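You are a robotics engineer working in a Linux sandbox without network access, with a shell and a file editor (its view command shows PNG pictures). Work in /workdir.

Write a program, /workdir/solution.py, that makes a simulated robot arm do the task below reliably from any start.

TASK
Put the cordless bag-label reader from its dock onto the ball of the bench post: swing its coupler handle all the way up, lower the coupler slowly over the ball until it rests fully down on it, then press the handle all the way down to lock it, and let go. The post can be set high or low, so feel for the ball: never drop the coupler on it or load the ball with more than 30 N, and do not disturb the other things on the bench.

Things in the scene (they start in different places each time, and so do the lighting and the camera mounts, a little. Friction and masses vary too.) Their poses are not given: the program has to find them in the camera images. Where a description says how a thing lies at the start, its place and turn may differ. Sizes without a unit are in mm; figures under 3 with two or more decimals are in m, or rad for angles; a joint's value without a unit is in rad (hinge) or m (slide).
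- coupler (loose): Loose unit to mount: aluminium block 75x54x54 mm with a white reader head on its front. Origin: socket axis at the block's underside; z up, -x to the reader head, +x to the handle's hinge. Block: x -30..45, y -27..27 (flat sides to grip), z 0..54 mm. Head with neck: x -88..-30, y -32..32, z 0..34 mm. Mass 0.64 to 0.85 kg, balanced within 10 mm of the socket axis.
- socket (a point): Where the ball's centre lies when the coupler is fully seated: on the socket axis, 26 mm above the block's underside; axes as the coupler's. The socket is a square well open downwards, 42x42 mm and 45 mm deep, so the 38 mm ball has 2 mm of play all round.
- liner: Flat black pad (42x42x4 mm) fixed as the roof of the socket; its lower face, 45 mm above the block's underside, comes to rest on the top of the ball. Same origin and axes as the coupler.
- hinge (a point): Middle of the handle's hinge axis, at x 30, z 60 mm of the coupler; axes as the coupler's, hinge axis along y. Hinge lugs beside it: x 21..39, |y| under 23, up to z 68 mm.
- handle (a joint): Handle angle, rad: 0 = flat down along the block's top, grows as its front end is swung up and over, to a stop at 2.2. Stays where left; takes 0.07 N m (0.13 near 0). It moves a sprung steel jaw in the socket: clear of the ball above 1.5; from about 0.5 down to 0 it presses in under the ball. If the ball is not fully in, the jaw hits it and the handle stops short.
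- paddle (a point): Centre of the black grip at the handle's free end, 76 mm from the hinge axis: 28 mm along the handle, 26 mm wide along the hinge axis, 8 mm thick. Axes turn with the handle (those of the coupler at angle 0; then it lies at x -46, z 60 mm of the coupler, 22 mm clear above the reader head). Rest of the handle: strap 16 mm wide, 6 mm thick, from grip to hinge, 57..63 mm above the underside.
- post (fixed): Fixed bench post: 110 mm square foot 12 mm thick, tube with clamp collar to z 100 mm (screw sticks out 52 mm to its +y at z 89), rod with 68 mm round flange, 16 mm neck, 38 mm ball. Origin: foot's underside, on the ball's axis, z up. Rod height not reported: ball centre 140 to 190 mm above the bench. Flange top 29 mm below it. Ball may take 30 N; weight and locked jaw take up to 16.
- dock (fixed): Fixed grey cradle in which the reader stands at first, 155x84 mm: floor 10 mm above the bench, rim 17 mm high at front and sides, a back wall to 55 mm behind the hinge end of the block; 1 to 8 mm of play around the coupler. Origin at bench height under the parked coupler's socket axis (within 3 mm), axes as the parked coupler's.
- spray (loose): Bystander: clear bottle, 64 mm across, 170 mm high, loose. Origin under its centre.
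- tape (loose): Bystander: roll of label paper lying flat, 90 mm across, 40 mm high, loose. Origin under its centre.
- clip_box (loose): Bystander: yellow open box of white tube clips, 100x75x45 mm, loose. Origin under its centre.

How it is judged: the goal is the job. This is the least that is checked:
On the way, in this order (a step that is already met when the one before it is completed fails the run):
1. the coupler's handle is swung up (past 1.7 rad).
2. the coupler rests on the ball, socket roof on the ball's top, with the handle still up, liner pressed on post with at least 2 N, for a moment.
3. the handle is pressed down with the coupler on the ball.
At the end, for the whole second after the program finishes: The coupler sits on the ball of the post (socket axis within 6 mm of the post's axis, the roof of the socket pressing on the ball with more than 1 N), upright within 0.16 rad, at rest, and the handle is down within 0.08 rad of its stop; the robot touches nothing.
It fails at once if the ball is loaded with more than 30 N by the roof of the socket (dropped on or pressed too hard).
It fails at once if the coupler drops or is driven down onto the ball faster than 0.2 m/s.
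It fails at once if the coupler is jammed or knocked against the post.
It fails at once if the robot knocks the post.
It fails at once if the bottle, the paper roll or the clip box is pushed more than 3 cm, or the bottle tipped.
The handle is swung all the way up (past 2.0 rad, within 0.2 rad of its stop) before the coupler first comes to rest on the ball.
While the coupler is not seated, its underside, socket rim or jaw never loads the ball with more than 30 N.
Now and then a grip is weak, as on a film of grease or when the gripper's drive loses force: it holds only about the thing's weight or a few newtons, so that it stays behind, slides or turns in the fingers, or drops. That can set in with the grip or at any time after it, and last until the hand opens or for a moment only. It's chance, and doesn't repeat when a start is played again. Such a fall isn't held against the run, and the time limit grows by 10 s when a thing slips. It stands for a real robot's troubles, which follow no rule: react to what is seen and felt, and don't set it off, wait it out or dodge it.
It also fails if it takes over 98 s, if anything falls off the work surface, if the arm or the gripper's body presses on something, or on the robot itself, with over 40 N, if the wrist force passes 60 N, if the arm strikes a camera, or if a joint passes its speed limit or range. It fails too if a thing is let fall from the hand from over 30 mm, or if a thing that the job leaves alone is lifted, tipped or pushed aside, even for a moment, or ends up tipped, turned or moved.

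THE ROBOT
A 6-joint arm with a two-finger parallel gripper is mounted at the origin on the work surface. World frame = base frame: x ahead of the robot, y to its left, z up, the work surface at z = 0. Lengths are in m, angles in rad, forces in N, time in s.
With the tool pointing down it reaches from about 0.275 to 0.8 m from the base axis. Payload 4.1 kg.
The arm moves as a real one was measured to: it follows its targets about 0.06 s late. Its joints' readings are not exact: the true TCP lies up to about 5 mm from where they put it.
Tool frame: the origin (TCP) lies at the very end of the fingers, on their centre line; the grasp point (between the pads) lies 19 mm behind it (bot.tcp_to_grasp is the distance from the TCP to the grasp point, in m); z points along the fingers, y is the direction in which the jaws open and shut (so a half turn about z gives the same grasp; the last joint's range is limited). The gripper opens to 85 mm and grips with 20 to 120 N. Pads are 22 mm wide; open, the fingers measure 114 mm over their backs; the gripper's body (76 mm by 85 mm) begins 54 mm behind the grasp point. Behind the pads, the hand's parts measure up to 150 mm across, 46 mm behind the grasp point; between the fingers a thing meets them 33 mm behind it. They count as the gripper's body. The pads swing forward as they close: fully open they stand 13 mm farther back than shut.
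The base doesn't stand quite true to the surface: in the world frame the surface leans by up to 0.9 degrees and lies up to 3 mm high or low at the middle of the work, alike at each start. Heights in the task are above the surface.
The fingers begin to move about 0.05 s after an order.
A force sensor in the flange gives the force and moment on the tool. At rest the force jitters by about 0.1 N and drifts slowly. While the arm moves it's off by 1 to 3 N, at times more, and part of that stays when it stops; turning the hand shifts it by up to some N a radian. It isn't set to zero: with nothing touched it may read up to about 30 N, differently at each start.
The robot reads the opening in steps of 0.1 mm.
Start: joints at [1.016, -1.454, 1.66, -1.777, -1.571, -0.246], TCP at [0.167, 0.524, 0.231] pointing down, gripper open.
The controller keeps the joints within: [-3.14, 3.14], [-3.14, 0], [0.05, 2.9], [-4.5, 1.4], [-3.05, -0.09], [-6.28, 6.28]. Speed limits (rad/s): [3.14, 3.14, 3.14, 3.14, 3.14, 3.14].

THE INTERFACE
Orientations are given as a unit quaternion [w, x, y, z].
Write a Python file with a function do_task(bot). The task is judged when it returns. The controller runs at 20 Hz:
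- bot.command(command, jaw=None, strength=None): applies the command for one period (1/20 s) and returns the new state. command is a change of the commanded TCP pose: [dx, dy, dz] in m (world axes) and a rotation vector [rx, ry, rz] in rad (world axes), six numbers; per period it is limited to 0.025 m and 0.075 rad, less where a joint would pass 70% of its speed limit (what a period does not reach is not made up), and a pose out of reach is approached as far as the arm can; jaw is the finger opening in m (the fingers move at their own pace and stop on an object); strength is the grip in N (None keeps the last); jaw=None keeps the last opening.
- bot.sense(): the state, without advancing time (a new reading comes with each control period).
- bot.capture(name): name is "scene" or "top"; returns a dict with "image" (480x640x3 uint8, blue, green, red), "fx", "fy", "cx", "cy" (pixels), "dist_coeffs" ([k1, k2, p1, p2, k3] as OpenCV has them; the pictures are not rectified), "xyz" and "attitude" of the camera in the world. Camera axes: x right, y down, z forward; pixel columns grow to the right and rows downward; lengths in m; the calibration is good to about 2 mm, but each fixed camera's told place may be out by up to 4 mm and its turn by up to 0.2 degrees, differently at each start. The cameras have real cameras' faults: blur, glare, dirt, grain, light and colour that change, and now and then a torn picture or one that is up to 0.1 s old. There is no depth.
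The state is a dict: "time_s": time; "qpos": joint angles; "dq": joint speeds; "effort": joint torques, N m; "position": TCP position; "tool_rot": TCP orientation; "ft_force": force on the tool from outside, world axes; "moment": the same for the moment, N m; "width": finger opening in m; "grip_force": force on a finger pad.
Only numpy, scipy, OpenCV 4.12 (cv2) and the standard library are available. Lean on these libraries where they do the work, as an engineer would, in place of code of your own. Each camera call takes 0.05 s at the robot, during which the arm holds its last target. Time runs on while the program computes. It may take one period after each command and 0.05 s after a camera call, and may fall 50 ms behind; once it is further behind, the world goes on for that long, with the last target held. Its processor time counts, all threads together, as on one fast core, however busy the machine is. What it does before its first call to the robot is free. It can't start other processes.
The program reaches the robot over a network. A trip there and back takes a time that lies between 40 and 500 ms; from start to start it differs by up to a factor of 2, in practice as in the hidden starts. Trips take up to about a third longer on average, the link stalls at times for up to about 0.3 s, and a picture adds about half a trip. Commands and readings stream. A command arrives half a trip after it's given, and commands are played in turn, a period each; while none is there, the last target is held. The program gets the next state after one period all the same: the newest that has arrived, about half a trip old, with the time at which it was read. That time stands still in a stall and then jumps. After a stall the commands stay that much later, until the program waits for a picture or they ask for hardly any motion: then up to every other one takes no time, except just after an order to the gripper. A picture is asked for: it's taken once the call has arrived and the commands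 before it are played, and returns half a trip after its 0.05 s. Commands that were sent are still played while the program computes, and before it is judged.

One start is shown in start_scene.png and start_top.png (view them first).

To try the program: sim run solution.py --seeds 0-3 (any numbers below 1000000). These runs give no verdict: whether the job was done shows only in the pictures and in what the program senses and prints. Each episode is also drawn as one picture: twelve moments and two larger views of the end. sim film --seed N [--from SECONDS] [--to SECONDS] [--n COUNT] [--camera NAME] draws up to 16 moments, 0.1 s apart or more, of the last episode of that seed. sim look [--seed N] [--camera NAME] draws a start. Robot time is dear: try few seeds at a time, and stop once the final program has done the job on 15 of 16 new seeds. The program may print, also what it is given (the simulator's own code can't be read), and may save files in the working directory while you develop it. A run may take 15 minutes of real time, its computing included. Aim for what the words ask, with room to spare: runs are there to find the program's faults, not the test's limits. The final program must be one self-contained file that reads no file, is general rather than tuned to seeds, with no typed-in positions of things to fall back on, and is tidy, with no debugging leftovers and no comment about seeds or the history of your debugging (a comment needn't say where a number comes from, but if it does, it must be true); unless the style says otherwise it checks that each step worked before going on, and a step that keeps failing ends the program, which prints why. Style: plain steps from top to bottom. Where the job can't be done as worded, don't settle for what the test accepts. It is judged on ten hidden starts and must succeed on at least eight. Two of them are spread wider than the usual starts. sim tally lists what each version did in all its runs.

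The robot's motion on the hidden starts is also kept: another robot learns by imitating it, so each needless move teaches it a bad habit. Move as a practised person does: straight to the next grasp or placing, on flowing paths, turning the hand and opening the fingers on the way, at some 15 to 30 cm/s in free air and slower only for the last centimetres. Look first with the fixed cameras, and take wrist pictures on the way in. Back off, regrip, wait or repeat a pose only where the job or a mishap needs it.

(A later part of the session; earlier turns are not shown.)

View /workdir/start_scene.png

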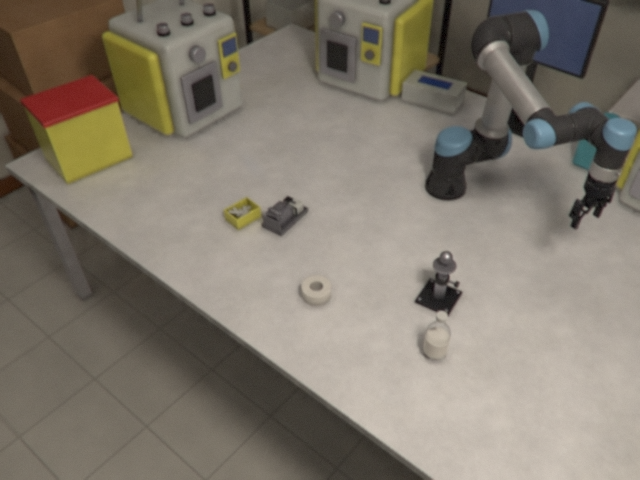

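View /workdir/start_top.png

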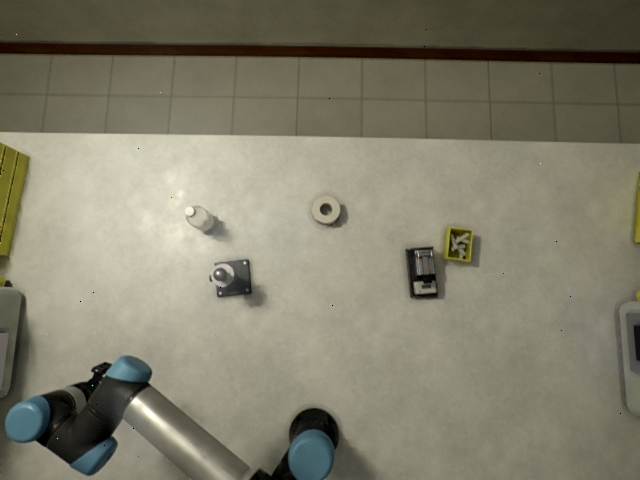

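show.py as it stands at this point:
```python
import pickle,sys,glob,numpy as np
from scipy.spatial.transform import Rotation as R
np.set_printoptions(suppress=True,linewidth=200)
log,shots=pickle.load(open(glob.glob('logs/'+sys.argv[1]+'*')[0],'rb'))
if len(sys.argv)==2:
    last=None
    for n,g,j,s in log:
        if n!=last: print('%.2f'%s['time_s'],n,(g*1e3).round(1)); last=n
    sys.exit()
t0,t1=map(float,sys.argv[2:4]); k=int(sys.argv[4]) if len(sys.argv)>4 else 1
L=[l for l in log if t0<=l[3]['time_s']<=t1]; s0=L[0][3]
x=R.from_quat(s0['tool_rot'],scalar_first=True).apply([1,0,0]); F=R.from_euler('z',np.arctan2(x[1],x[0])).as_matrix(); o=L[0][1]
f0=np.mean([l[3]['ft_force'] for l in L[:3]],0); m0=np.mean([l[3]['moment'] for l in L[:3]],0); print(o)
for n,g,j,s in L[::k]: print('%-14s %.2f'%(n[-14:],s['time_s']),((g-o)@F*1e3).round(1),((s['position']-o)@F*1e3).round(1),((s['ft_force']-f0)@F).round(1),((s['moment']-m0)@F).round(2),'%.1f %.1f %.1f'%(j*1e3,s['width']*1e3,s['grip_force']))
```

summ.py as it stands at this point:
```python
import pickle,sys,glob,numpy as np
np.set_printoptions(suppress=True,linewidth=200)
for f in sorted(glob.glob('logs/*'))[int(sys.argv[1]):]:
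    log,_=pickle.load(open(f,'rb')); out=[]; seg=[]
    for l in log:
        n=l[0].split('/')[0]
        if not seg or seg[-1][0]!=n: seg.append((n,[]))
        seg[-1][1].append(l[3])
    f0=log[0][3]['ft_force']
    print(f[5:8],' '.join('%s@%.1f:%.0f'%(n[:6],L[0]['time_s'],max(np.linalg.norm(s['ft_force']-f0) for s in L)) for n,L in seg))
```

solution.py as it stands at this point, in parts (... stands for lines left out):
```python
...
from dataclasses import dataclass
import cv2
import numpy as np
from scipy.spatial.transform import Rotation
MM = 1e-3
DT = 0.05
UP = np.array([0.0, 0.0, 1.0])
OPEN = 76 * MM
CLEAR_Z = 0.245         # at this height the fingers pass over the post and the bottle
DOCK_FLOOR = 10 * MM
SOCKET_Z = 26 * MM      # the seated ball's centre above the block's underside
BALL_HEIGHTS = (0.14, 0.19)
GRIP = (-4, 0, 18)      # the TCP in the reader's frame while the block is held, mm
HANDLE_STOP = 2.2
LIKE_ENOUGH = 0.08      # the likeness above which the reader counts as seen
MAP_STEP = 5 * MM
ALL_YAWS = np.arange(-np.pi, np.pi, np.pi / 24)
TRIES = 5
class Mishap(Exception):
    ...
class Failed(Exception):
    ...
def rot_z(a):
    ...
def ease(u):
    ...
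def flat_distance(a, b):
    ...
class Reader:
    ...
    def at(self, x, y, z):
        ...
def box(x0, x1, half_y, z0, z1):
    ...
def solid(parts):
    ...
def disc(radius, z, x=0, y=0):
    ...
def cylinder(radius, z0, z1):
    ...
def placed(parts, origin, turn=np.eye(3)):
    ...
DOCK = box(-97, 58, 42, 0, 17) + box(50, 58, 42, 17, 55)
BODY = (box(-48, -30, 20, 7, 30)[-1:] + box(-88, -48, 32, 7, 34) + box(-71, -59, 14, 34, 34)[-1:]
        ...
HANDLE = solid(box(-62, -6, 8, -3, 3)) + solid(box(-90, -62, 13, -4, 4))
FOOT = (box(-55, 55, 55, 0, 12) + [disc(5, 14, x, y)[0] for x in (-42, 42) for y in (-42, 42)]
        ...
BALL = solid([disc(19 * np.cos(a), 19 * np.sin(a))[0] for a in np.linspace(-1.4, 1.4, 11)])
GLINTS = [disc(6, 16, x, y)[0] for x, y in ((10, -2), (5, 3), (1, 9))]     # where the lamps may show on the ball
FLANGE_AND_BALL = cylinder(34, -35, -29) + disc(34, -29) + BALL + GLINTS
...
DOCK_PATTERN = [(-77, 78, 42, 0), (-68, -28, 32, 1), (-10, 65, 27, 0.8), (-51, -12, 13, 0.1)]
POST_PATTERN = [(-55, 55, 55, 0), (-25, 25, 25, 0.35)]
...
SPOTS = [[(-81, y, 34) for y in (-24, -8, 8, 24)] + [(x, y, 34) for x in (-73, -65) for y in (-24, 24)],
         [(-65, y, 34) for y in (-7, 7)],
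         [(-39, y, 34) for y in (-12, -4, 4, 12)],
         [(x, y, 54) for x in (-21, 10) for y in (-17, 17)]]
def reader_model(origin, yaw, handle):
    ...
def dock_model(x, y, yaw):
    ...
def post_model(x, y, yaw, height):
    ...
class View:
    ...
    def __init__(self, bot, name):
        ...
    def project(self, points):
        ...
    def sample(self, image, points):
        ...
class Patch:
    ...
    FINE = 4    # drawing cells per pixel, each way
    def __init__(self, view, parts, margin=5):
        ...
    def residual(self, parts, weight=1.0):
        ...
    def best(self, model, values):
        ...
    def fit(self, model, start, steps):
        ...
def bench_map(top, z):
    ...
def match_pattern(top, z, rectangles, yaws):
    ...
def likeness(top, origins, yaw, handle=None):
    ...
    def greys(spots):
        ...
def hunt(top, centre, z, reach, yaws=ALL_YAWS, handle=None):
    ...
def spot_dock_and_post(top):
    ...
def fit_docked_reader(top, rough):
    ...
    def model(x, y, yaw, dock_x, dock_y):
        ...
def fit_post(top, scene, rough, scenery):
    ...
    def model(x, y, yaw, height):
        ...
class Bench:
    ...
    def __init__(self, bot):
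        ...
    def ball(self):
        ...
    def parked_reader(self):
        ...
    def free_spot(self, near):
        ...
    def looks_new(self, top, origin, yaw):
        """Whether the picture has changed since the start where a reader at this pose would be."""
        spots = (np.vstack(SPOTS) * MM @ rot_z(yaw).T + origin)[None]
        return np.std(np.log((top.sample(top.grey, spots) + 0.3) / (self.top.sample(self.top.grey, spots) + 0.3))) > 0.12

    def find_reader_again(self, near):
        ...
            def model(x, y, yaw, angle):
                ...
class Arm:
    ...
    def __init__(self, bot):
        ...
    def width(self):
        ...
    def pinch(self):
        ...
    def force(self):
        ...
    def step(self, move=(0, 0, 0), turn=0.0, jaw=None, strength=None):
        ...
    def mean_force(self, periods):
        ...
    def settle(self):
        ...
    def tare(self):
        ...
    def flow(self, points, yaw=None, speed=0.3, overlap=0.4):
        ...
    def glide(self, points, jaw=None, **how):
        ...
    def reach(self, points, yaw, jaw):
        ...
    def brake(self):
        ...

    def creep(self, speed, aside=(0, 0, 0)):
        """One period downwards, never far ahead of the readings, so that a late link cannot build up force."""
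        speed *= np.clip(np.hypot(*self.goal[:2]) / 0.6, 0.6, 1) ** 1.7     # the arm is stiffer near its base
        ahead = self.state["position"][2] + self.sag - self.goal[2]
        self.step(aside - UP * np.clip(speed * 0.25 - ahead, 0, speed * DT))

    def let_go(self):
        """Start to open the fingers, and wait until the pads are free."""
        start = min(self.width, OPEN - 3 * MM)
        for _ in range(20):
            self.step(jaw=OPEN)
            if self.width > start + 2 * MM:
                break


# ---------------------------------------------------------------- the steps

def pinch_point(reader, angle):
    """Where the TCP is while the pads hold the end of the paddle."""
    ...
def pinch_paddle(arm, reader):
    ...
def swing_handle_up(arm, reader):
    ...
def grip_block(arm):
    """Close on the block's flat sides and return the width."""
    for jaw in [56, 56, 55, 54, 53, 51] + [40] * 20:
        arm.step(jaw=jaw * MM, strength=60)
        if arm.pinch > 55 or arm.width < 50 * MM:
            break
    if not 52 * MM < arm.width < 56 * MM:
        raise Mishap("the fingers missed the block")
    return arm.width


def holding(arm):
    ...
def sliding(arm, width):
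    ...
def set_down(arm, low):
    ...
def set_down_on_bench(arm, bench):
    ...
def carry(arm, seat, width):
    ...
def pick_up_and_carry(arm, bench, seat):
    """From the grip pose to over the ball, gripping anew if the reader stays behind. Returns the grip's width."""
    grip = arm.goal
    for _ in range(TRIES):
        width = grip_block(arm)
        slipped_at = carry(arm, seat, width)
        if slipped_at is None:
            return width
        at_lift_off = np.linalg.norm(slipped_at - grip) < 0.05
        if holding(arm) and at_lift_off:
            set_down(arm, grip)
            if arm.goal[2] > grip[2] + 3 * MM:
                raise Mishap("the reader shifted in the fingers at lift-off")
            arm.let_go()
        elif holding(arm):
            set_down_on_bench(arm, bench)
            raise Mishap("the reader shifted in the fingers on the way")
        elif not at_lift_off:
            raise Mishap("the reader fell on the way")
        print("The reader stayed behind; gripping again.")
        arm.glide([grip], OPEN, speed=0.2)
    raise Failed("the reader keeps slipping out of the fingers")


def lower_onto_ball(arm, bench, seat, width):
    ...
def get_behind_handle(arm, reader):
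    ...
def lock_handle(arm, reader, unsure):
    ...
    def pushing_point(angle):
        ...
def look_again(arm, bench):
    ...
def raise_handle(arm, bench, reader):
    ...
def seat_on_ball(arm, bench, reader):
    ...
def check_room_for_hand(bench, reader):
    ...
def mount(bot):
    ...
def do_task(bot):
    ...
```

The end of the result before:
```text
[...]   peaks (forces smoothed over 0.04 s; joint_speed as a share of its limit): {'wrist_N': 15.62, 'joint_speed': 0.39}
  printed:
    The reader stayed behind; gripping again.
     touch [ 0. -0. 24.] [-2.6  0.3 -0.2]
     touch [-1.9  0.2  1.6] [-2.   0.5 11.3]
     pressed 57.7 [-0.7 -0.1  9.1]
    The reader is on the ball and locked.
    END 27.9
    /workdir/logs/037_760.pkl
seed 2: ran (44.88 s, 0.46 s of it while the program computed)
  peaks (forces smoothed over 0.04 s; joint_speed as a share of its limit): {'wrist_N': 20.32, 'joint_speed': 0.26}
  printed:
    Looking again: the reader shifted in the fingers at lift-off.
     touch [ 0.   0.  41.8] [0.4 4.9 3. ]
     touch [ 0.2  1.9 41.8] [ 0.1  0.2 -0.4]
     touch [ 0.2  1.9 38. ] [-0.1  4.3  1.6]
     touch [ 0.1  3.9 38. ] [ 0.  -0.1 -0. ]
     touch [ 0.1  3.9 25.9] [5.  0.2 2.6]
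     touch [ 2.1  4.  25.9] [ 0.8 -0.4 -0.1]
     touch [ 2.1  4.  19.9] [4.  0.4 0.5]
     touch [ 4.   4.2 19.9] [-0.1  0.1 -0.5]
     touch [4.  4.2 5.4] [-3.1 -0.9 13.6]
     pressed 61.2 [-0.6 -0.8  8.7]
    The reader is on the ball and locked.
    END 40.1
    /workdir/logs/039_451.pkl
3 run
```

```bash
cd /workdir; cat endz.py; python3 endz.py 037 038 039; python3 show.py 037 18 26 2 | cut -c1-170; python3 summ.py 37
```

View /workdir/pics/z.png

```text
from zoom import *
import glob
rows=[]
for a in sys.argv[1:]:
    log,shots=pickle.load(open(glob.glob('logs/'+a+'*')[0],'rb'))
    g=[l[1] for l in log if 'lower' in l[0] or 'carry' in l[0]][-1]
    zoom([s[2] for s in shots[-2:]],[g],'pics/z.png',n=100,k=3); im=cv2.imread('pics/z.png'); cv2.putText(im,a,(5,20),0,.7,(0,0,255),2); rows.append(im)
while len(rows)%3: rows.append(rows[0]*0)
cv2.imwrite('pics/z.png',np.vstack([np.hstack(rows[i:i+3]) for i in range(0,len(rows),3)]))
[ 0.59566346 -0.16518063  0.1916    ]
nto_ball/creep 18.02 [0. 0. 0.] [-0.4  0.1  0.6] [-0.  -0.  -0.2] [ 0.    0.01 -0.  ] 40.0 53.1 67.1
nto_ball/creep 18.13 [ 0.   0.  -0.8] [-0.4  0.1 -0.3] [ 0.  -0.2 -0. ] [-0.01 -0.01 -0.  ] 40.0 53.1 67.1
nto_ball/creep 18.23 [ 0.   0.  -1.6] [-0.4  0.1 -1. ] [-0.  -0.9  0.2] [-0.01 -0.01 -0.01] 40.0 53.1 67.1
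nto_ball/creep 18.33 [ 0.   0.  -2.4] [-0.4  0.1 -1.9] [ 0.4 -0.7 -0.1] [-0.01 -0.02 -0.02] 40.0 53.1 67.1
nto_ball/creep 18.43 [ 0.   0.  -3.2] [-0.4  0.1 -2.6] [-0.2 -0.5  0.2] [-0.    0.02  0.  ] 40.0 53.1 67.1
nto_ball/creep 18.53 [ 0.  0. -4.] [-0.4  0.1 -3.5] [-0.2 -0.4  0.4] [ 0.   -0.01 -0.02] 40.0 53.1 67.1
nto_ball/creep 18.62 [ 0.   0.  -4.8] [-0.4  0.1 -4.2] [-0.  -0.7 -0.4] [-0.01 -0.01 -0.  ] 40.0 53.1 67.1
nto_ball/creep 18.73 [ 0.   0.  -5.6] [-0.4  0.1 -5. ] [ 0.3 -0.8 -0.2] [ 0.    0.01 -0.01] 40.0 53.1 67.1
nto_ball/creep 18.82 [ 0.   0.  -6.4] [-0.4  0.1 -5.8] [ 0.6 -0.6 -0.1] [-0.   -0.   -0.01] 40.0 53.1 67.1
nto_ball/creep 18.93 [ 0.   0.  -7.2] [-0.4  0.1 -6.7] [ 0.3 -0.9  0.3] [-0.01  0.   -0.03] 40.0 53.1 67.1
nto_ball/creep 19.02 [ 0.  0. -8.] [-0.4  0.1 -7.4] [ 0.  -0.9  0.1] [-0.01 -0.01 -0.01] 40.0 53.1 67.1
nto_ball/creep 19.12 [ 0.   0.  -8.8] [-0.4  0.1 -8.2] [-0.1 -1.2 -0.6] [-0.01 -0.   -0.01] 40.0 53.1 67.1
nto_ball/creep 19.23 [ 0.   0.  -9.6] [-0.4  0.1 -9. ] [ 0.4 -0.8 -0.1] [-0.01 -0.   -0.01] 40.0 53.1 67.1
nto_ball/creep 19.32 [  0.    0.  -10.4] [-0.4  0.1 -9.8] [ 0.4 -0.7 -0.3] [ 0.01 -0.02  0.  ] 40.0 53.1 67.1
nto_ball/creep 19.43 [  0.    0.  -11.2] [ -0.4   0.1 -10.6] [ 0.7 -0.5 -0.2] [-0.02  0.02  0.  ] 40.0 53.1 67.1
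nto_ball/creep 19.53 [  0.   0. -12.] [ -0.4   0.1 -11.5] [ 0.6 -0.9 -0.4] [-0.   -0.   -0.02] 40.0 53.1 67.1
nto_ball/creep 19.62 [  0.    0.  -12.8] [ -0.4   0.1 -12.2] [-0.  -0.8 -0.2] [-0.  0. -0.] 40.0 53.1 67.1
nto_ball/creep 19.73 [  0.    0.  -13.6] [ -0.4   0.1 -13. ] [-0.4 -0.4 -0.4] [-0.01 -0.02 -0.01] 40.0 53.1 67.1
nto_ball/creep 19.82 [  0.    0.  -14.4] [ -0.4   0.1 -13.8] [ 0.2 -0.8 -0.3] [ 0.01 -0.01 -0.02] 40.0 53.1 67.1
nto_ball/creep 19.93 [  0.    0.  -15.2] [ -0.4   0.1 -14.6] [ 0.1 -0.7 -0.9] [-0.    0.01 -0.02] 40.0 53.1 67.1
nto_ball/creep 20.02 [  0.   0. -16.] [ -0.4   0.1 -15.4] [-0.1 -0.4 -0.6] [-0.   -0.   -0.03] 40.0 53.1 67.1
nto_ball/creep 20.12 [  0.    0.  -16.8] [ -0.4   0.1 -16.2] [-0.3 -0.3 -0.2] [ 0.  0. -0.] 40.0 53.1 67.1
nto_ball/creep 20.23 [  0.    0.  -17.6] [ -0.4   0.1 -17. ] [ 0.  -0.1  0.1] [ 0.01 -0.01 -0.01] 40.0 53.1 67.1
spy/mean_force 20.32 [  0.   0. -18.] [ -0.2   0.1 -17.4] [-1.4  0.   7. ] [ 0.11  0.27 -0.02] 40.0 53.1 67.7
spy/mean_force 20.43 [  0.   0. -18.] [  0.1  -0.  -17.6] [-2.4  0.5 12.4] [ 0.17  0.5  -0.01] 40.0 53.1 68.4
spy/mean_force 20.52 [  0.   0. -18.] [  0.1  -0.  -17.5] [-1.6  0.3 11.5] [ 0.14  0.37 -0.01] 40.0 53.1 68.5
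let_go         20.62 [  0.   0. -18.] [  0.1  -0.  -17.5] [-1.7  0.1 11.1] [ 0.13  0.35 -0.  ] 76.0 53.1 68.5
let_go         20.73 [  0.   0. -18.] [  0.    0.  -17.8] [-0.2 -0.5  6.4] [-0.   -0.06 -0.03] 76.0 56.7 0.0
_behind_handle 20.82 [  0.    0.  -14.3] [ -0.   0. -18.] [ 0.1 -0.7  6.4] [ 0.01 -0.13 -0.02] 76.0 68.5 0.0
_behind_handle 20.93 [ 0.   0.  -4.5] [ -0.1   0.  -17.3] [ 0.3 -0.7  5.6] [ 0.01 -0.12 -0.01] 76.0 75.9 0.0
_behind_handle 21.03 [0.  0.  9.3] [ -0.2   0.  -11.4] [-0.1 -0.3  5.1] [ 0.03 -0.11  0.  ] 76.0 75.9 0.0
_behind_handle 21.12 [ 0.   0.  25.4] [-0.1  0.  -1.1] [0.  0.2 5.9] [ 0.02 -0.09 -0.01] 76.0 75.9 0.0
_behind_handle 21.23 [ 0.4 -0.  41.5] [-0.   0.  13.6] [-0.7 -0.8  4.9] [ 0.01 -0.1  -0.02] 76.0 75.9 0.0
_behind_handle 21.32 [ 6.4 -0.  55.5] [ 0.   0.  29.9] [-0.1 -0.7  5.8] [ 0.01 -0.09 -0.03] 76.0 75.9 0.0
_behind_handle 21.43 [18.3 -0.  65.1] [ 1.7  0.  45.8] [-0.9 -0.6  6.6] [ 0.    0.05 -0.02] 64.0 75.9 0.0
_behind_handle 21.52 [34.6 -0.  68.7] [ 9.5 -0.  58.9] [-1.1 -0.5  6.6] [ 0.01 -0.   -0.01] 64.0 73.6 0.0
_behind_handle 21.62 [53.2 -0.  67.2] [22.8 -0.  67.1] [-1.2 -1.6  6.3] [-0.   -0.02 -0.02] 64.0 64.1 0.0
_behind_handle 21.73 [72.6 -0.  65.5] [41.4 -0.  68.7] [ 0.1 -1.4  8.6] [ 0.01 -0.07  0.01] 64.0 63.9 0.0
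_behind_handle 21.82 [90.9 -0.  63.8] [58.7 -0.  66.9] [-0.2 -0.3  8. ] [ 0.01 -0.11 -0.01] 64.0 63.9 0.0
_behind_handle 21.93 [106.5  -0.   62.4] [77.9 -0.  65. ] [-0.3 -1.1  5.7] [ 0.01 -0.13 -0.02] 64.0 63.9 0.0
_behind_handle 22.02 [117.4  -0.   61.4] [95.6 -0.  63.3] [ 0.4 -0.4  6.2] [ 0.02 -0.18 -0.01] 8.0 63.9 0.0
_behind_handle 22.12 [122.  -0.  61.] [109.9  -0.   61.9] [ 1.  -0.2  5.5] [ 0.02 -0.19 -0.03] 8.0 63.9 0.0
le/tare/settle 22.23 [122.  -0.  61.] [119.2  -0.   61. ] [ 1.9 -0.5  6.6] [ 0.   -0.27  0.  ] 8.0 54.6 0.0
le/tare/settle 22.32 [122.  -0.  61.] [122.   -0.   60.7] [ 0.2 -0.1  6. ] [-0.   -0.16 -0.04] 8.0 39.5 0.0
are/mean_force 22.43 [122.  -0.  61.] [122.    0.   60.9] [-0.  -0.3  6.3] [ 0.01 -0.1  -0.01] 8.0 24.4 0.0
le/lock_handle 22.52 [121.6  -0.   61.1] [122.  -0.  61.] [-0.3 -0.6  6.8] [ 0.03 -0.11 -0.01] 8.0 9.5 0.0
le/lock_handle 22.63 [119.   -0.   62.2] [122.  -0.  61.] [-0.  -0.4  6.8] [-0.   -0.15 -0.01] 8.0 8.0 0.0
le/lock_handle 22.73 [114.7  -0.   64.4] [121.   -0.   61.2] [ 1.  -0.4  6.5] [ 0.02 -0.15  0.02] 8.0 8.0 0.0
le/lock_handle 22.82 [109.7  -0.   68. ] [117.8  -0.   62.6] [ 1.  -0.4  6.6] [ 0.01 -0.14 -0.  ] 8.0 8.0 0.0
le/lock_handle 22.93 [105.   -0.   72.8] [113.5   0.   65.4] [4.3 0.3 9.2] [ 0.05 -1.01  0.01] 8.0 8.0 1.8
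le/lock_handle 23.02 [99.5 -0.  78.3] [108.5   0.   69.5] [2.3 0.  7.7] [ 0.02 -0.66  0.01] 8.0 8.0 1.1
le/lock_handle 23.12 [92.7 -0.  84. ] [103.6   0.   74.5] [ 1.6 -0.6  6.1] [ 0.03 -0.46 -0.03] 8.0 8.0 0.7
le/lock_handle 23.23 [84.5 -0.  89.3] [97.3 -0.  80.5] [ 2.1 -0.4  7.2] [ 0.04 -0.45 -0.02] 8.0 8.0 0.6
le/lock_handle 23.32 [74.9 -0.  93.9] [90.5  0.  85.4] [ 0.2 -0.4  5.5] [ 0.   -0.31 -0.01] 8.0 8.0 0.4
le/lock_handle 23.43 [64.3 -0.  97.5] [81.9 -0.  90.6] [1.5 0.4 5.7] [ 0.02 -0.34 -0.  ] 8.0 8.0 0.4
le/lock_handle 23.53 [52.7 -0.  99.5] [71.2  0.  95.3] [ 1.6 -0.2  5.3] [ 0.04 -0.32  0.01] 8.0 8.0 0.4
le/lock_handle 23.63 [40.7 -0.  99.9] [60.2 -0.  98.3] [ 0.7 -0.7  5.6] [ 0.06 -0.34  0.01] 8.0 8.0 0.4
le/lock_handle 23.73 [28.9 -0.  98.5] [49.4 -0.  99.8] [ 0.1 -0.8  5.1] [ 0.02 -0.37 -0.02] 8.0 8.0 0.5
le/lock_handle 23.82 [17.9 -0.  95.4] [37.4  0.  99.7] [ 2.8 -1.   5.9] [ 0.04 -0.38 -0.  ] 8.0 8.0 0.4
le/lock_handle 23.93 [ 8.2 -0.  90.9] [25.8  0.  97.9] [ 1.6 -0.5  6.1] [ 0.05 -0.39 -0.01] 8.0 8.0 0.4
le/lock_handle 24.02 [-0.4  0.  85.1] [15.2  0.  94.3] [1.5 0.7 5.9] [ 0.06 -0.39 -0.01] 8.0 8.0 0.4
le/lock_handle 24.12 [-8.2  0.  78.3] [ 5.8  0.  89.4] [ 1.3 -0.5  6.9] [ 0.06 -0.37  0.  ] 8.0 8.0 0.4
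le/lock_handle 24.23 [-14.9   0.   70.7] [-2.6  0.  83.4] [0.6 0.1 7.1] [ 0.07 -0.34 -0.02] 8.0 8.0 0.4
le/lock_handle 24.32 [-20.3   0.   62.9] [-10.1   0.   76.3] [ 1.5 -0.8  7.3] [ 0.06 -0.27  0.01] 8.0 8.0 0.4
le/lock_handle 24.43 [-24.3   0.   55.2] [-16.5   0.   68.7] [ 1.4 -0.7  6.9] [ 0.07 -0.25 -0.02] 8.0 8.0 0.4
le/lock_handle 24.52 [-27.1   0.   48. ] [-21.4   0.   60.8] [ 1.5 -0.   6.3] [ 0.06 -0.23  0.01] 8.0 8.0 0.4
le/lock_handle 24.62 [-28.9   0.   41.7] [-25.1   0.   53.3] [0.2 0.2 6.3] [ 0.06 -0.23 -0.02] 8.0 8.0 0.3
le/lock_handle 24.73 [-30.    0.   36.4] [-27.8   0.   45.7] [1.1 0.3 7. ] [ 0.06 -0.21 -0.  ] 8.0 8.0 0.3
le/lock_handle 24.82 [-30.5   0.   32.4] [-29.2   0.   40.2] [0.6 0.3 7. ] [ 0.06 -0.26 -0.  ] 8.0 8.0 0.4
le/lock_handle 24.93 [-30.8   0.   29.9] [-30.1   0.   35.2] [0.9 0.2 6.9] [ 0.05 -0.3   0.  ] 8.0 8.0 0.5
le/lock_handle 25.02 [-30.8   0.   29. ] [-30.6   0.   31.6] [ 1.6 -0.1  7.6] [ 0.05 -0.33 -0.  ] 8.0 8.0 0.5
k_handle/creep 25.12 [-30.8   0.   29. ] [-30.7   0.   29.6] [1.4 0.2 7.5] [ 0.05 -0.37  0.  ] 8.0 8.0 0.5
k_handle/creep 25.22 [-30.8   0.   28.5] [-30.8   0.   29.1] [1.2 0.4 7.9] [ 0.06 -0.35 -0.02] 8.0 8.0 0.5
k_handle/creep 25.32 [-30.8   0.   28. ] [-30.7   0.   29. ] [1.3 0.2 8.2] [ 0.06 -0.28  0.01] 8.0 8.0 0.5
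k_handle/creep 25.43 [-30.8   0.   27.6] [-30.7   0.   28.5] [0.5 0.3 8.2] [ 0.07 -0.27  0.01] 8.0 8.0 0.5
k_handle/creep 25.53 [-30.8   0.   27.1] [-30.8   0.   28. ] [1.1 0.1 7.7] [ 0.07 -0.27  0.01] 8.0 8.0 0.6
k_handle/creep 25.62 [-30.8   0.   26.7] [-30.8   0.   27.6] [ 0.8 -0.1  7.8] [ 0.04 -0.21 -0.  ] 8.0 8.0 0.6
k_handle/creep 25.73 [-30.8   0.   26.2] [-30.8   0.   27.1] [1.  0.  7.9] [ 0.05 -0.17  0.01] 8.0 8.0 0.6
k_handle/creep 25.82 [-30.8   0.   25.8] [-30.8   0.   26.7] [0.9 0.1 8.1] [ 0.07 -0.25 -0.01] 8.0 8.0 0.6
k_handle/creep 25.93 [-30.8   0.   25.3] [-30.8   0.   26.2] [0.6 0.4 8.2] [ 0.05 -0.23  0.  ] 8.0 8.0 0.6
037 reach@1.4:11 pinch_@4.4:11 swing_@5.4:18 glide@7.9:10 grip_b@9.2:24 carry@9.6:13 glide@10.2:10 grip_b@10.7:24 carry@11.1:13 lower_@13.3:13 let_go@20.6:12 get_be@20.8:11 lock_h@22.2:13 glide@27.3:14 settle@30.3:9
038 reach@1.5:12 pinch_@6.3:11 swing_@7.2:11 look_a@8.4:12 reach@13.9:11 pinch_@18.0:11 swing_@19.0:15 glide@21.2:11 grip_b@22.4:18 carry@23.0:19 lower_@25.4:15 let_go@35.6:10 get_be@35.8:11 lock_h@37.2:13 glide@41.5:14 settle@44.2:11
039 reach@1.6:5 pinch_@5.4:7 swing_@6.4:12 glide@9.0:5 grip_b@10.3:21 carry@10.8:8 set_do@11.4:8 look_a@12.0:21 reach@17.0:7 grip_b@20.5:5 carry@21.1:11 lower_@23.2:10 let_go@33.3:9 get_be@33.5:6 lock_h@35.0:9 glide@39.4:10 settle@42.1:5
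```

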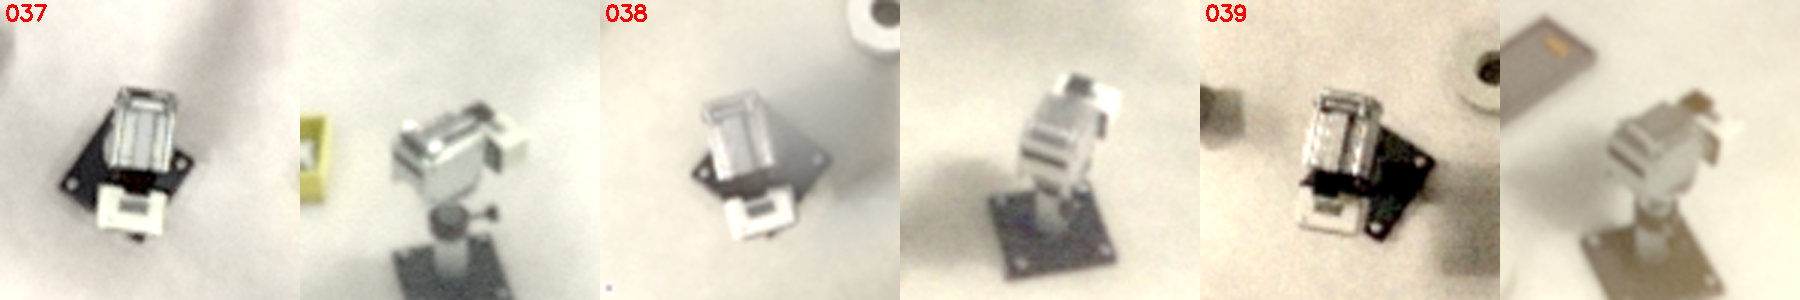

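```bash
cd /workdir; python3 - <<'E'
s=open('solution.py').read()
a="""        return np.std(np.log((top.sample(top.grey, spots) + 0.3) / (self.top.sample(self.top.grey, spots) + 0.3))) > 0.12
"""
b="""        now, before = [np.log(view.sample(view.grey, spots) + 0.3) for view in (top, self.top)]
        return np.std(now - before) > 0.12
"""
assert a in s
open('solution.py','w').write(s.replace(a,b))
E
cat > off.py <<'E'
_seat=seat_on_ball; _first=[True]
def seat_on_ball(arm,bench,reader):
    d=rot_z(reader.yaw)@[-0.034,0,0] if _first[0] else np.zeros(3); _first[0]=False
    bench.shift=bench.shift+d
    try: return _seat(arm,bench,reader)
    finally: bench.shift=bench.shift-d
E
cat solution.py wrap.py off.py > x.py; sim run x.py --seeds 3 | grep -v drawn; python3 summ.py 40; python3 endz.py 040
```

View /workdir/pics/z.png

```text
seed 3: stopped at 11.41 s: the force at the wrist passed 60 N (11.41 s, 0.28 s of it while the program computed)
  peaks (forces smoothed over 0.04 s; joint_speed as a share of its limit): {'wrist_N': 60.46, 'joint_speed': 0.24}
  printed:
    The reader stayed behind; gripping again.
    /workdir/logs/040_720.pkl
1 run
040 reach@1.3:4 pinch_@4.5:8 swing_@5.4:18 glide@8.0:5 grip_b@9.3:7 carry@9.8:45 glide@11.1:51
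```

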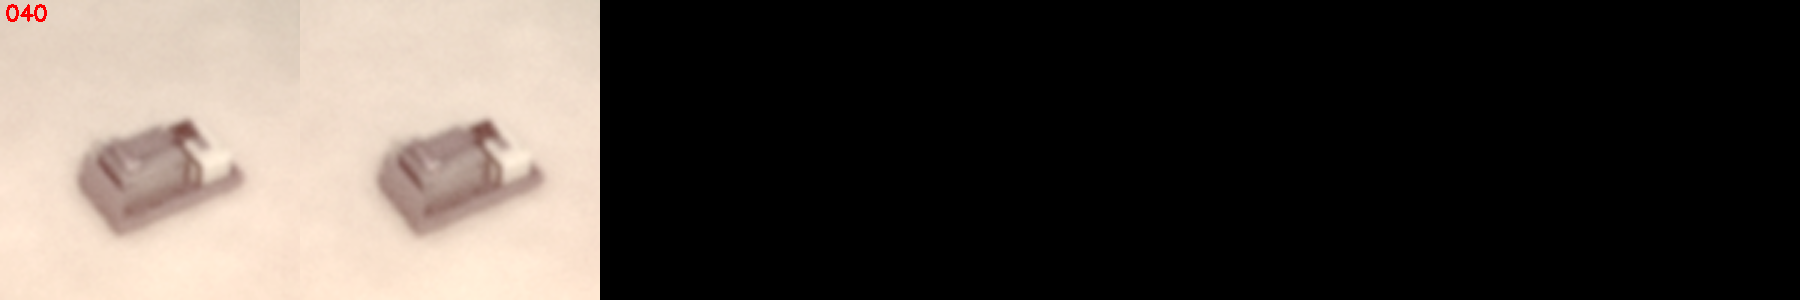

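```bash
cd /workdir; python3 show.py 040 9 12 1 | cut -c1-170; sim film --seed 3 --from 9.8 --to 11.4 --n 12 --camera scene
```

```text
[0.47404029 0.06119064 0.04160005]
glide          9.00 [0. 0. 0.] [-0.   0.1 20.3] [ 0.5 -0.7  0.3] [ 0.02 -0.    0.  ] 76.0 75.9 0.0
glide          9.05 [ 0.   0.  -5.4] [-0.  0. 13.] [-0.9  0.5 -0.5] [-0.01  0.   -0.01] 76.0 75.9 0.0
glide          9.10 [ 0.   0.  -9.7] [-0. -0.  6.] [0.4 0.2 0.2] [-0.01 -0.    0.01] 76.0 75.9 0.0
glide          9.14 [  0.    0.  -12.5] [-0.1 -0.   0.7] [-0.1 -0.7 -0.1] [-0.01 -0.    0.01] 76.0 75.9 0.0
glide          9.19 [  0.    0.  -13.6] [-0.1 -0.  -4.8] [-0.6 -0.6  0.3] [-0.01  0.02 -0.01] 76.0 75.9 0.0
glide          9.24 [  0.    0.  -13.6] [-0.2 -0.1 -9.2] [-0.9 -0.6 -0.1] [0.   0.02 0.  ] 76.0 75.9 0.0
grip_block     9.30 [  0.    0.  -13.6] [ -0.2  -0.1 -12.5] [-1.  -0.5  0.4] [-0.    0.01  0.01] 56.0 75.9 0.0
grip_block     9.34 [  0.    0.  -13.6] [ -0.2  -0.1 -13.5] [-1.3 -0.8 -0.5] [ 0.    0.02 -0.02] 56.0 75.9 0.0
grip_block     9.39 [  0.    0.  -13.6] [ -0.2  -0.1 -13.8] [-1.  -0.7 -0.2] [-0.    0.01  0.02] 55.0 75.9 0.0
grip_block     9.45 [  0.    0.  -13.6] [ -0.1  -0.  -13.7] [-0.7 -0.9  0.5] [ 0.   -0.01  0.02] 54.0 70.3 0.0
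grip_block     9.50 [  0.    0.  -13.6] [ -0.   -0.  -13.7] [-0.7 -0.7  0.5] [ 0.    0.   -0.01] 53.0 63.2 0.0
grip_block     9.55 [  0.    0.  -13.6] [ -0.   -0.  -13.6] [-1.  -0.6  0.3] [0.   0.   0.01] 51.0 56.2 0.0
grip_block     9.60 [  0.    0.  -13.6] [  0.1  -0.1 -13.6] [-2.3 -2.1  3.7] [-0.49  0.33  0.06] 40.0 54.2 3.0
grip_block     9.65 [  0.    0.  -13.6] [  0.2  -0.1 -13.4] [-1.7 -1.6  4.5] [-0.61  0.3  -0.06] 40.0 53.6 33.1
grip_block     9.69 [  0.    0.  -13.6] [  0.2  -0.1 -13.3] [-2.6 -1.6  6.1] [-0.69  0.51 -0.06] 40.0 53.3 62.1
carry          9.75 [  0.    0.  -12.5] [  0.2  -0.1 -13.3] [-2.3 -1.4  7.6] [-0.66  0.53 -0.06] 40.0 53.3 62.1
carry          9.79 [ 0.   0.  -9.5] [  0.2  -0.1 -13.3] [-2.5 -1.4  7.4] [-0.65  0.53 -0.05] 40.0 53.3 62.1
carry          9.85 [ 0.   0.  -4.6] [  0.2  -0.1 -13.2] [ 1.1 -1.  -2.6] [-0.28 -0.43  0.04] 40.0 53.3 61.8
carry          9.90 [0.  0.  1.9] [ -0.3  -0.1 -12.3] [-0.3 -0.7 -5.5] [-0.06 -0.07  0.03] 40.0 53.3 59.9
carry          9.94 [0.  0.  9.9] [ -0.5  -0.2 -10. ] [-0.5 -0.4 -4.6] [ 0.03 -0.01  0.02] 40.0 53.4 49.1
carry/brake    10.00 [ 0.   0.  15.1] [-0.5 -0.1 -4.5] [-0.5  0.  -4.9] [0.04 0.   0.02] 40.0 53.4 36.8
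carry/brake    10.05 [ 0.   0.  17.6] [-0.4 -0.1  2.1] [-0.8  1.3 -4.3] [0.24 0.01 0.01] 40.0 53.4 29.3
carry/brake    10.10 [ 0.   0.  18.4] [-0.2  0.   9.5] [-0.   0.2 -1. ] [-0.06 -0.    0.01] 40.0 53.4 22.0
y/brake/settle 10.15 [ 0.   0.  18.4] [ 0.1  0.  14.8] [-0.5 -1.4 -0.6] [-0.19 -0.02 -0.01] 40.0 53.1 19.2
y/brake/settle 10.20 [ 0.   0.  18.4] [ 0.2  0.  17.6] [-0.6 -1.9 -1.7] [-0.3  -0.03 -0.01] 40.0 51.8 31.6
y/brake/settle 10.24 [ 0.   0.  18.4] [ 0.1 -0.1 18.4] [ 0.4 -2.2 -2.4] [-0.34 -0.1   0.01] 40.0 50.5 35.9
y/brake/settle 10.30 [ 0.   0.  18.4] [ 1.6  0.1 20. ] [-1.5 -9.6 43.6] [-1.38  0.08 -0.02] 40.0 42.2 28.1
y/brake/settle 10.35 [ 0.   0.  18.4] [ 2.2  0.1 20.7] [-0.8 -7.2 32.4] [-1.   -0.08 -0.07] 40.0 40.4 25.8
y/brake/settle 10.39 [ 0.   0.  18.4] [ 2.2  0.1 20.7] [-0.3 -6.7 32. ] [-0.92 -0.22 -0.07] 40.0 40.4 25.9
y/brake/settle 10.45 [ 0.   0.  18.4] [ 2.2  0.1 20.7] [-0.1 -6.6 31.8] [-0.89 -0.24 -0.06] 40.0 40.4 25.9
y/brake/settle 10.49 [ 0.   0.  18.4] [ 2.2  0.1 20.7] [-0.5 -6.9 32.1] [-0.87 -0.23 -0.06] 40.0 40.4 25.9
y/brake/settle 10.54 [ 0.   0.  18.4] [ 2.2  0.1 20.7] [-0.3 -6.4 32.2] [-0.88 -0.22 -0.06] 40.0 40.4 25.9
y/brake/settle 10.59 [ 0.   0.  18.4] [ 2.2  0.1 20.7] [-0.5 -6.5 31.8] [-0.89 -0.22 -0.05] 40.0 40.4 25.9
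y/brake/settle 10.65 [ 0.   0.  18.4] [ 2.2  0.1 20.7] [-0.5 -6.6 31.6] [-0.88 -0.24 -0.06] 40.0 40.4 25.9
y/brake/settle 10.70 [ 0.   0.  18.4] [ 2.2  0.1 20.7] [-0.2 -6.6 32. ] [-0.88 -0.21 -0.07] 40.0 40.4 25.9
y/brake/settle 10.74 [ 0.   0.  18.4] [ 2.2  0.1 20.7] [-0.1 -6.5 31.9] [-0.88 -0.23 -0.05] 40.0 40.4 25.9
y/brake/settle 10.79 [ 0.   0.  18.4] [ 2.2  0.1 20.7] [-0.5 -6.4 31.7] [-0.89 -0.24 -0.07] 40.0 40.4 25.9
y/brake/settle 10.85 [ 0.   0.  18.4] [ 2.2  0.1 20.7] [-0.  -6.6 31.7] [-0.88 -0.23 -0.07] 40.0 40.4 25.9
y/brake/settle 10.90 [ 0.   0.  18.4] [ 2.2  0.1 20.7] [-0.2 -6.8 31.5] [-0.88 -0.23 -0.07] 40.0 40.4 25.9
y/brake/settle 10.95 [ 0.   0.  18.4] [ 2.2  0.1 20.7] [-0.5 -6.5 31.6] [-0.88 -0.24 -0.06] 40.0 40.4 25.9
y/brake/settle 11.00 [ 0.   0.  18.4] [ 2.2  0.1 20.7] [-0.1 -6.5 31.8] [-0.87 -0.24 -0.08] 40.0 40.4 25.9
y/brake/settle 11.04 [ 0.   0.  18.4] [ 2.2  0.1 20.7] [-0.3 -6.6 31.9] [-0.88 -0.24 -0.05] 40.0 40.4 25.9
y/brake/settle 11.08 [ 0.   0.  18.4] [ 2.2  0.1 20.7] [-0.1 -6.3 31.6] [-0.89 -0.23 -0.05] 40.0 40.4 25.9
glide          11.08 [ 0.   0.  17.6] [ 2.2  0.1 20.7] [-0.1 -6.3 31.6] [-0.89 -0.23 -0.05] 76.0 40.4 25.9
glide          11.20 [ 0.   0.  15.4] [ 2.2  0.1 20.7] [-0.3 -6.5 31.9] [-0.87 -0.25 -0.06] 76.0 40.4 25.9
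glide          11.24 [ 0.   0.  12.2] [ 2.2  0.1 20.7] [-0.9 -6.7 32.9] [-0.93 -0.1  -0.07] 76.0 40.4 26.3
glide          11.29 [0.  0.  8.2] [ 2.3  0.  20.3] [ -2.2 -13.   36.2] [-2.1   0.14 -0.03] 76.0 42.8 17.9
glide          11.35 [0.  0.  3.7] [ 2.6  0.4 18.7] [-5.7 -4.9 51.2] [0.25 1.16 0.13] 76.0 51.2 24.3
picture: /workdir/pics/part_2_3.png
```

View /workdir/pics/part_2_3.png

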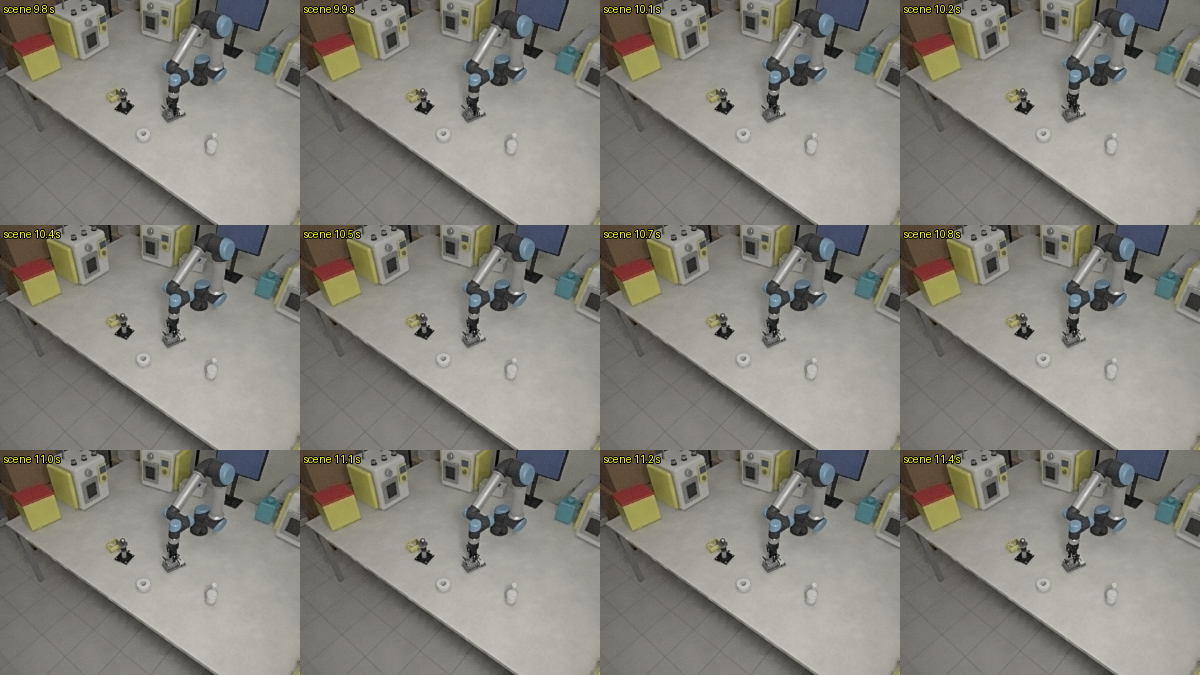

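```bash
cd /workdir; python3 - <<'E'
s=open('solution.py').read()
def rep(a,b):
    global s
    assert s.count(a)==1,a
    s=s.replace(a,b)
rep('''    """Close on the block's flat sides and return the width."""
    for jaw in [56, 56, 55, 54, 53, 51] + [40] * 20:''','''    """Close on the block's flat sides and return the width.

    The jaws are sent only a little past the block, so that they cannot swing down onto its top if it slips out.
    """
    for jaw in [56, 56, 55, 54, 53, 51] + [48.5] * 20:''')
rep('''    def let_go(self):
        """Start to open the fingers, and wait until the pads are free."""
        start = min(self.width, OPEN - 3 * MM)
        for _ in range(20):
            self.step(jaw=OPEN)
            if self.width > start + 2 * MM:
                break
''','''    def let_go(self, by=2 * MM):
        """Start to open the fingers, and wait until they have opened by so much."""
        wanted = min(self.width + by, OPEN - MM)
        for _ in range(20):
            self.step(jaw=OPEN)
            if self.width > wanted:
                break
''')
rep('''                raise Mishap("the reader shifted in the fingers at lift-off")
            arm.let_go()
''','''                raise Mishap("the reader shifted in the fingers at lift-off")
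''')
rep('''        arm.glide([grip], OPEN, speed=0.2)
''','''        arm.let_go(by=20 * MM)
        arm.glide([grip], speed=0.2)
''')
open('solution.py','w').write(s)
E
cat solution.py wrap.py off.py > x.py; sim run x.py --seeds 3 | grep -v drawn; python3 summ.py 41; python3 endz.py 041; python3 show.py 041 9.3 12.5 2 | cut -c1-150
```

View /workdir/pics/z.png

```text
seed 3: ran (66.97 s, 0.92 s of it while the program computed)
  peaks (forces smoothed over 0.04 s; joint_speed as a share of its limit): {'wrist_N': 16.94, 'joint_speed': 0.39}
  printed:
     touch [ 0.   0.  38.4] [-2.5  0.5  8.4]
     touch [-1.9  0.4 38.2] [-2.   0.   8.7]
     touch [-3.9  0.4 39.2] [ 0.9 -0.   2.9]
     touch [-1.9  0.3 38.2] [-2.6  0.1  8.9]
     touch [-3.9  0.4 39.2] [0.6 0.4 3.5]
     touch [-2.2  1.4 38.2] [-1.9  0.2  9.4]
     touch [-4.1  1.5 39.2] [0.8 0.3 3.1]
     touch [-2.3  2.2 38.2] [-1.6  0.2  9.4]
     touch [-4.2  2.4 39.2] [ 0.1 -0.5  3.3]
     touch [-3.8  0.5 38.2] [-1.7 -0.   9.1]
    Looking again: the socket does not go over the ball.
     touch [ 0.  0. -4.] [-2.8  0.1 10.6]
     pressed 61.6 [-0.6  0.   9.6]
    The reader is on the ball and locked.
    END 61.6
    /workdir/logs/041_720.pkl
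1 run
041 reach@1.3:5 pinch_@4.5:5 swing_@5.4:18 glide@8.1:5 grip_b@9.4:7 carry@9.8:12 lower_@12.2:10 look_a@35.7:18 reach@41.5:5 grip_b@45.5:21 carry@45.9:11 lower_@47.9:10 let_go@55.4:4 get_be@55.6:5 lock_h@57.0:10 glide@61.0:10 settle@64.3:4
[0.47396192 0.06098341 0.028     ]
glide          9.33 [0. 0. 0.] [-0.2 -0.   5. ] [ 0.  -0.5  0.1] [-0.  0. -0.] 76.0 75.9 0.0
grip_block     9.44 [0. 0. 0.] [-0.2 -0.1  0.1] [0.1 0.4 0.3] [ 0.   -0.01  0.  ] 56.0 75.9 0.0
grip_block     9.53 [0. 0. 0.] [-0.1 -0.  -0.1] [0.1 0.5 1.4] [-0.01 -0.03 -0.02] 54.0 72.5 0.0
grip_block     9.64 [0. 0. 0.] [-0. -0. -0.] [0.  0.6 1.1] [ 0.01 -0.01 -0.01] 51.0 57.1 0.0
grip_block     9.74 [0. 0. 0.] [ 0.2 -0.1  0.2] [-1.1 -0.9  5.2] [-0.64  0.39 -0.07] 48.5 53.6 32.9
carry          9.84 [0.  0.  1.1] [ 0.2 -0.1  0.3] [-1.3 -0.5  8. ] [-0.66  0.48 -0.05] 48.5 53.3 62.1
carry          9.93 [0. 0. 9.] [ 0.2 -0.1  0.3] [ 1.3 -0.5  2.7] [-0.41 -0.22 -0.05] 48.5 53.3 62.4
carry          10.04 [ 0.   0.  23.5] [-0.8 -0.2  3.3] [-0.5  1.2 -9.4] [-0.01  0.1  -0.01] 48.5 53.3 64.3
carry          10.14 [ 0.  0. 43.] [-0.8 -0.2 14.2] [-0.8  0.4 -8.7] [-0.    0.05  0.01] 48.5 53.3 64.3
carry          10.23 [ 0.   0.  66.2] [-0.7 -0.2 29.5] [ 1.  -0.9 -8.4] [ 0.    0.02 -0.02] 48.5 53.3 64.3
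carry          10.34 [ 0.9 -1.  91.4] [-0.6 -0.1 52.4] [ 0.  -0.3 -8.4] [ 0.01  0.02 -0.01] 48.5 53.3 64.3
carry          10.44 [  5.9  -6.4 117.3] [-0.4 -0.3 76.7] [-1.8 -0.2 -8.6] [ 0.16  0.16 -0.  ] 48.5 53.3 64.3
carry          10.53 [ 14.9 -16.2 142.4] [  1.9  -2.6 100.3] [-1.   2.  -6.8] [ 0.26  0.27 -0.  ] 48.5 53.3 64.3
carry          10.64 [ 27.3 -29.7 165.3] [  9.2 -10.4 128.2] [-1.5  1.2 -7.9] [ 0.2   0.18 -0.01] 48.5 53.3 64.3
carry          10.74 [ 42.4 -46.1 184.3] [ 19.8 -21.9 152.5] [-0.5  2.4 -7.8] [0.16 0.16 0.  ] 48.5 53.3 64.3
carry          10.83 [ 59.7 -65.  198.2] [ 32.3 -35.4 172.2] [-2.1  1.9 -6.2] [ 0.14  0.17 -0.  ] 48.5 53.3 64.3
carry          10.94 [ 78.5 -85.5 205.3] [ 49.8 -54.3 190.7] [-0.4  0.9 -6.1] [0.11 0.13 0.  ] 48.5 53.3 64.3
carry          11.03 [  98.4 -107.1  206. ] [ 66.3 -72.3 201.1] [-1.   0.6 -5.5] [ 0.06  0.15 -0.01] 48.5 53.3 64.3
carry          11.08 [ 118.7 -129.2  206. ] [ 75.8 -82.6 204.2] [-0.7  1.8 -6.5] [ 0.03  0.12 -0.  ] 48.5 53.3 64.3
carry          11.24 [ 138.7 -151.1  206. ] [ 106.3 -116.1  205.4] [ 0.3 -3.  -8. ] [-0.79 -0.25 -0.04] 48.5 53.3 64.3
carry          11.33 [ 158. -172.  206.] [ 122.3 -133.4  205.3] [-0.9  1.1 -6.7] [ 0.11  0.07 -0.  ] 48.5 53.3 64.4
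carry          11.43 [ 175.9 -191.5  206. ] [ 142.3 -155.2  205.3] [ 0.   0.8 -6.6] [-0.    0.   -0.02] 48.5 53.3 64.4
carry          11.54 [ 191.8 -208.9  206. ] [ 162.9 -177.6  205.2] [-0.1  0.3 -6.5] [-0.09 -0.04 -0.01] 48.5 53.3 64.4
carry          11.64 [ 205.2 -223.4  206. ] [ 180.3 -196.6  205.2] [ 1.8 -0.3 -7.1] [-0.08 -0.07 -0.  ] 48.5 53.3 64.4
carry          11.73 [ 215.4 -234.5  205.1] [ 194.3 -212.   205.1] [ 1.   0.9 -7.9] [-0.07 -0.04 -0.01] 48.5 53.3 64.4
carry          11.84 [ 221.9 -241.6  200.3] [ 208.  -226.9  205. ] [ 0.8  0.8 -7.7] [-0.1  -0.1  -0.01] 48.5 53.3 64.4
carry          11.94 [ 224.  -243.9  194. ] [ 217.3 -237.   203.1] [ 1.2  0.8 -6. ] [-0.15 -0.13  0.01] 48.5 53.3 64.4
carry          12.03 [ 224.  -243.9  189.1] [ 222.3 -242.4  198.2] [ 1.  -0.1 -6.9] [-0.1  -0.07 -0.02] 48.5 53.3 64.4
carry          12.14 [ 224.  -243.9  188. ] [ 223.6 -244.   191.4] [ 0.7  0.6 -7. ] [-0.02  0.01 -0.01] 48.5 53.3 64.4
ll/tare/settle 12.23 [ 224.  -243.9  188. ] [ 223.6 -243.9  187.7] [ 0.3 -0.2 -7. ] [ 0.02  0.03 -0.02] 48.5 53.3 64.4
ll/tare/settle 12.33 [ 224.  -243.9  188. ] [ 223.6 -243.8  186.9] [ 0.7  0.3 -6.8] [ 0.01  0.05 -0.01] 48.5 53.3 64.4
spy/mean_force 12.43 [ 224.  -243.9  188. ] [ 223.6 -243.8  187.1] [ 0.4  0.3 -6.7] [-0.01  0.04 -0.01] 48.5 53.3 64.4
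```

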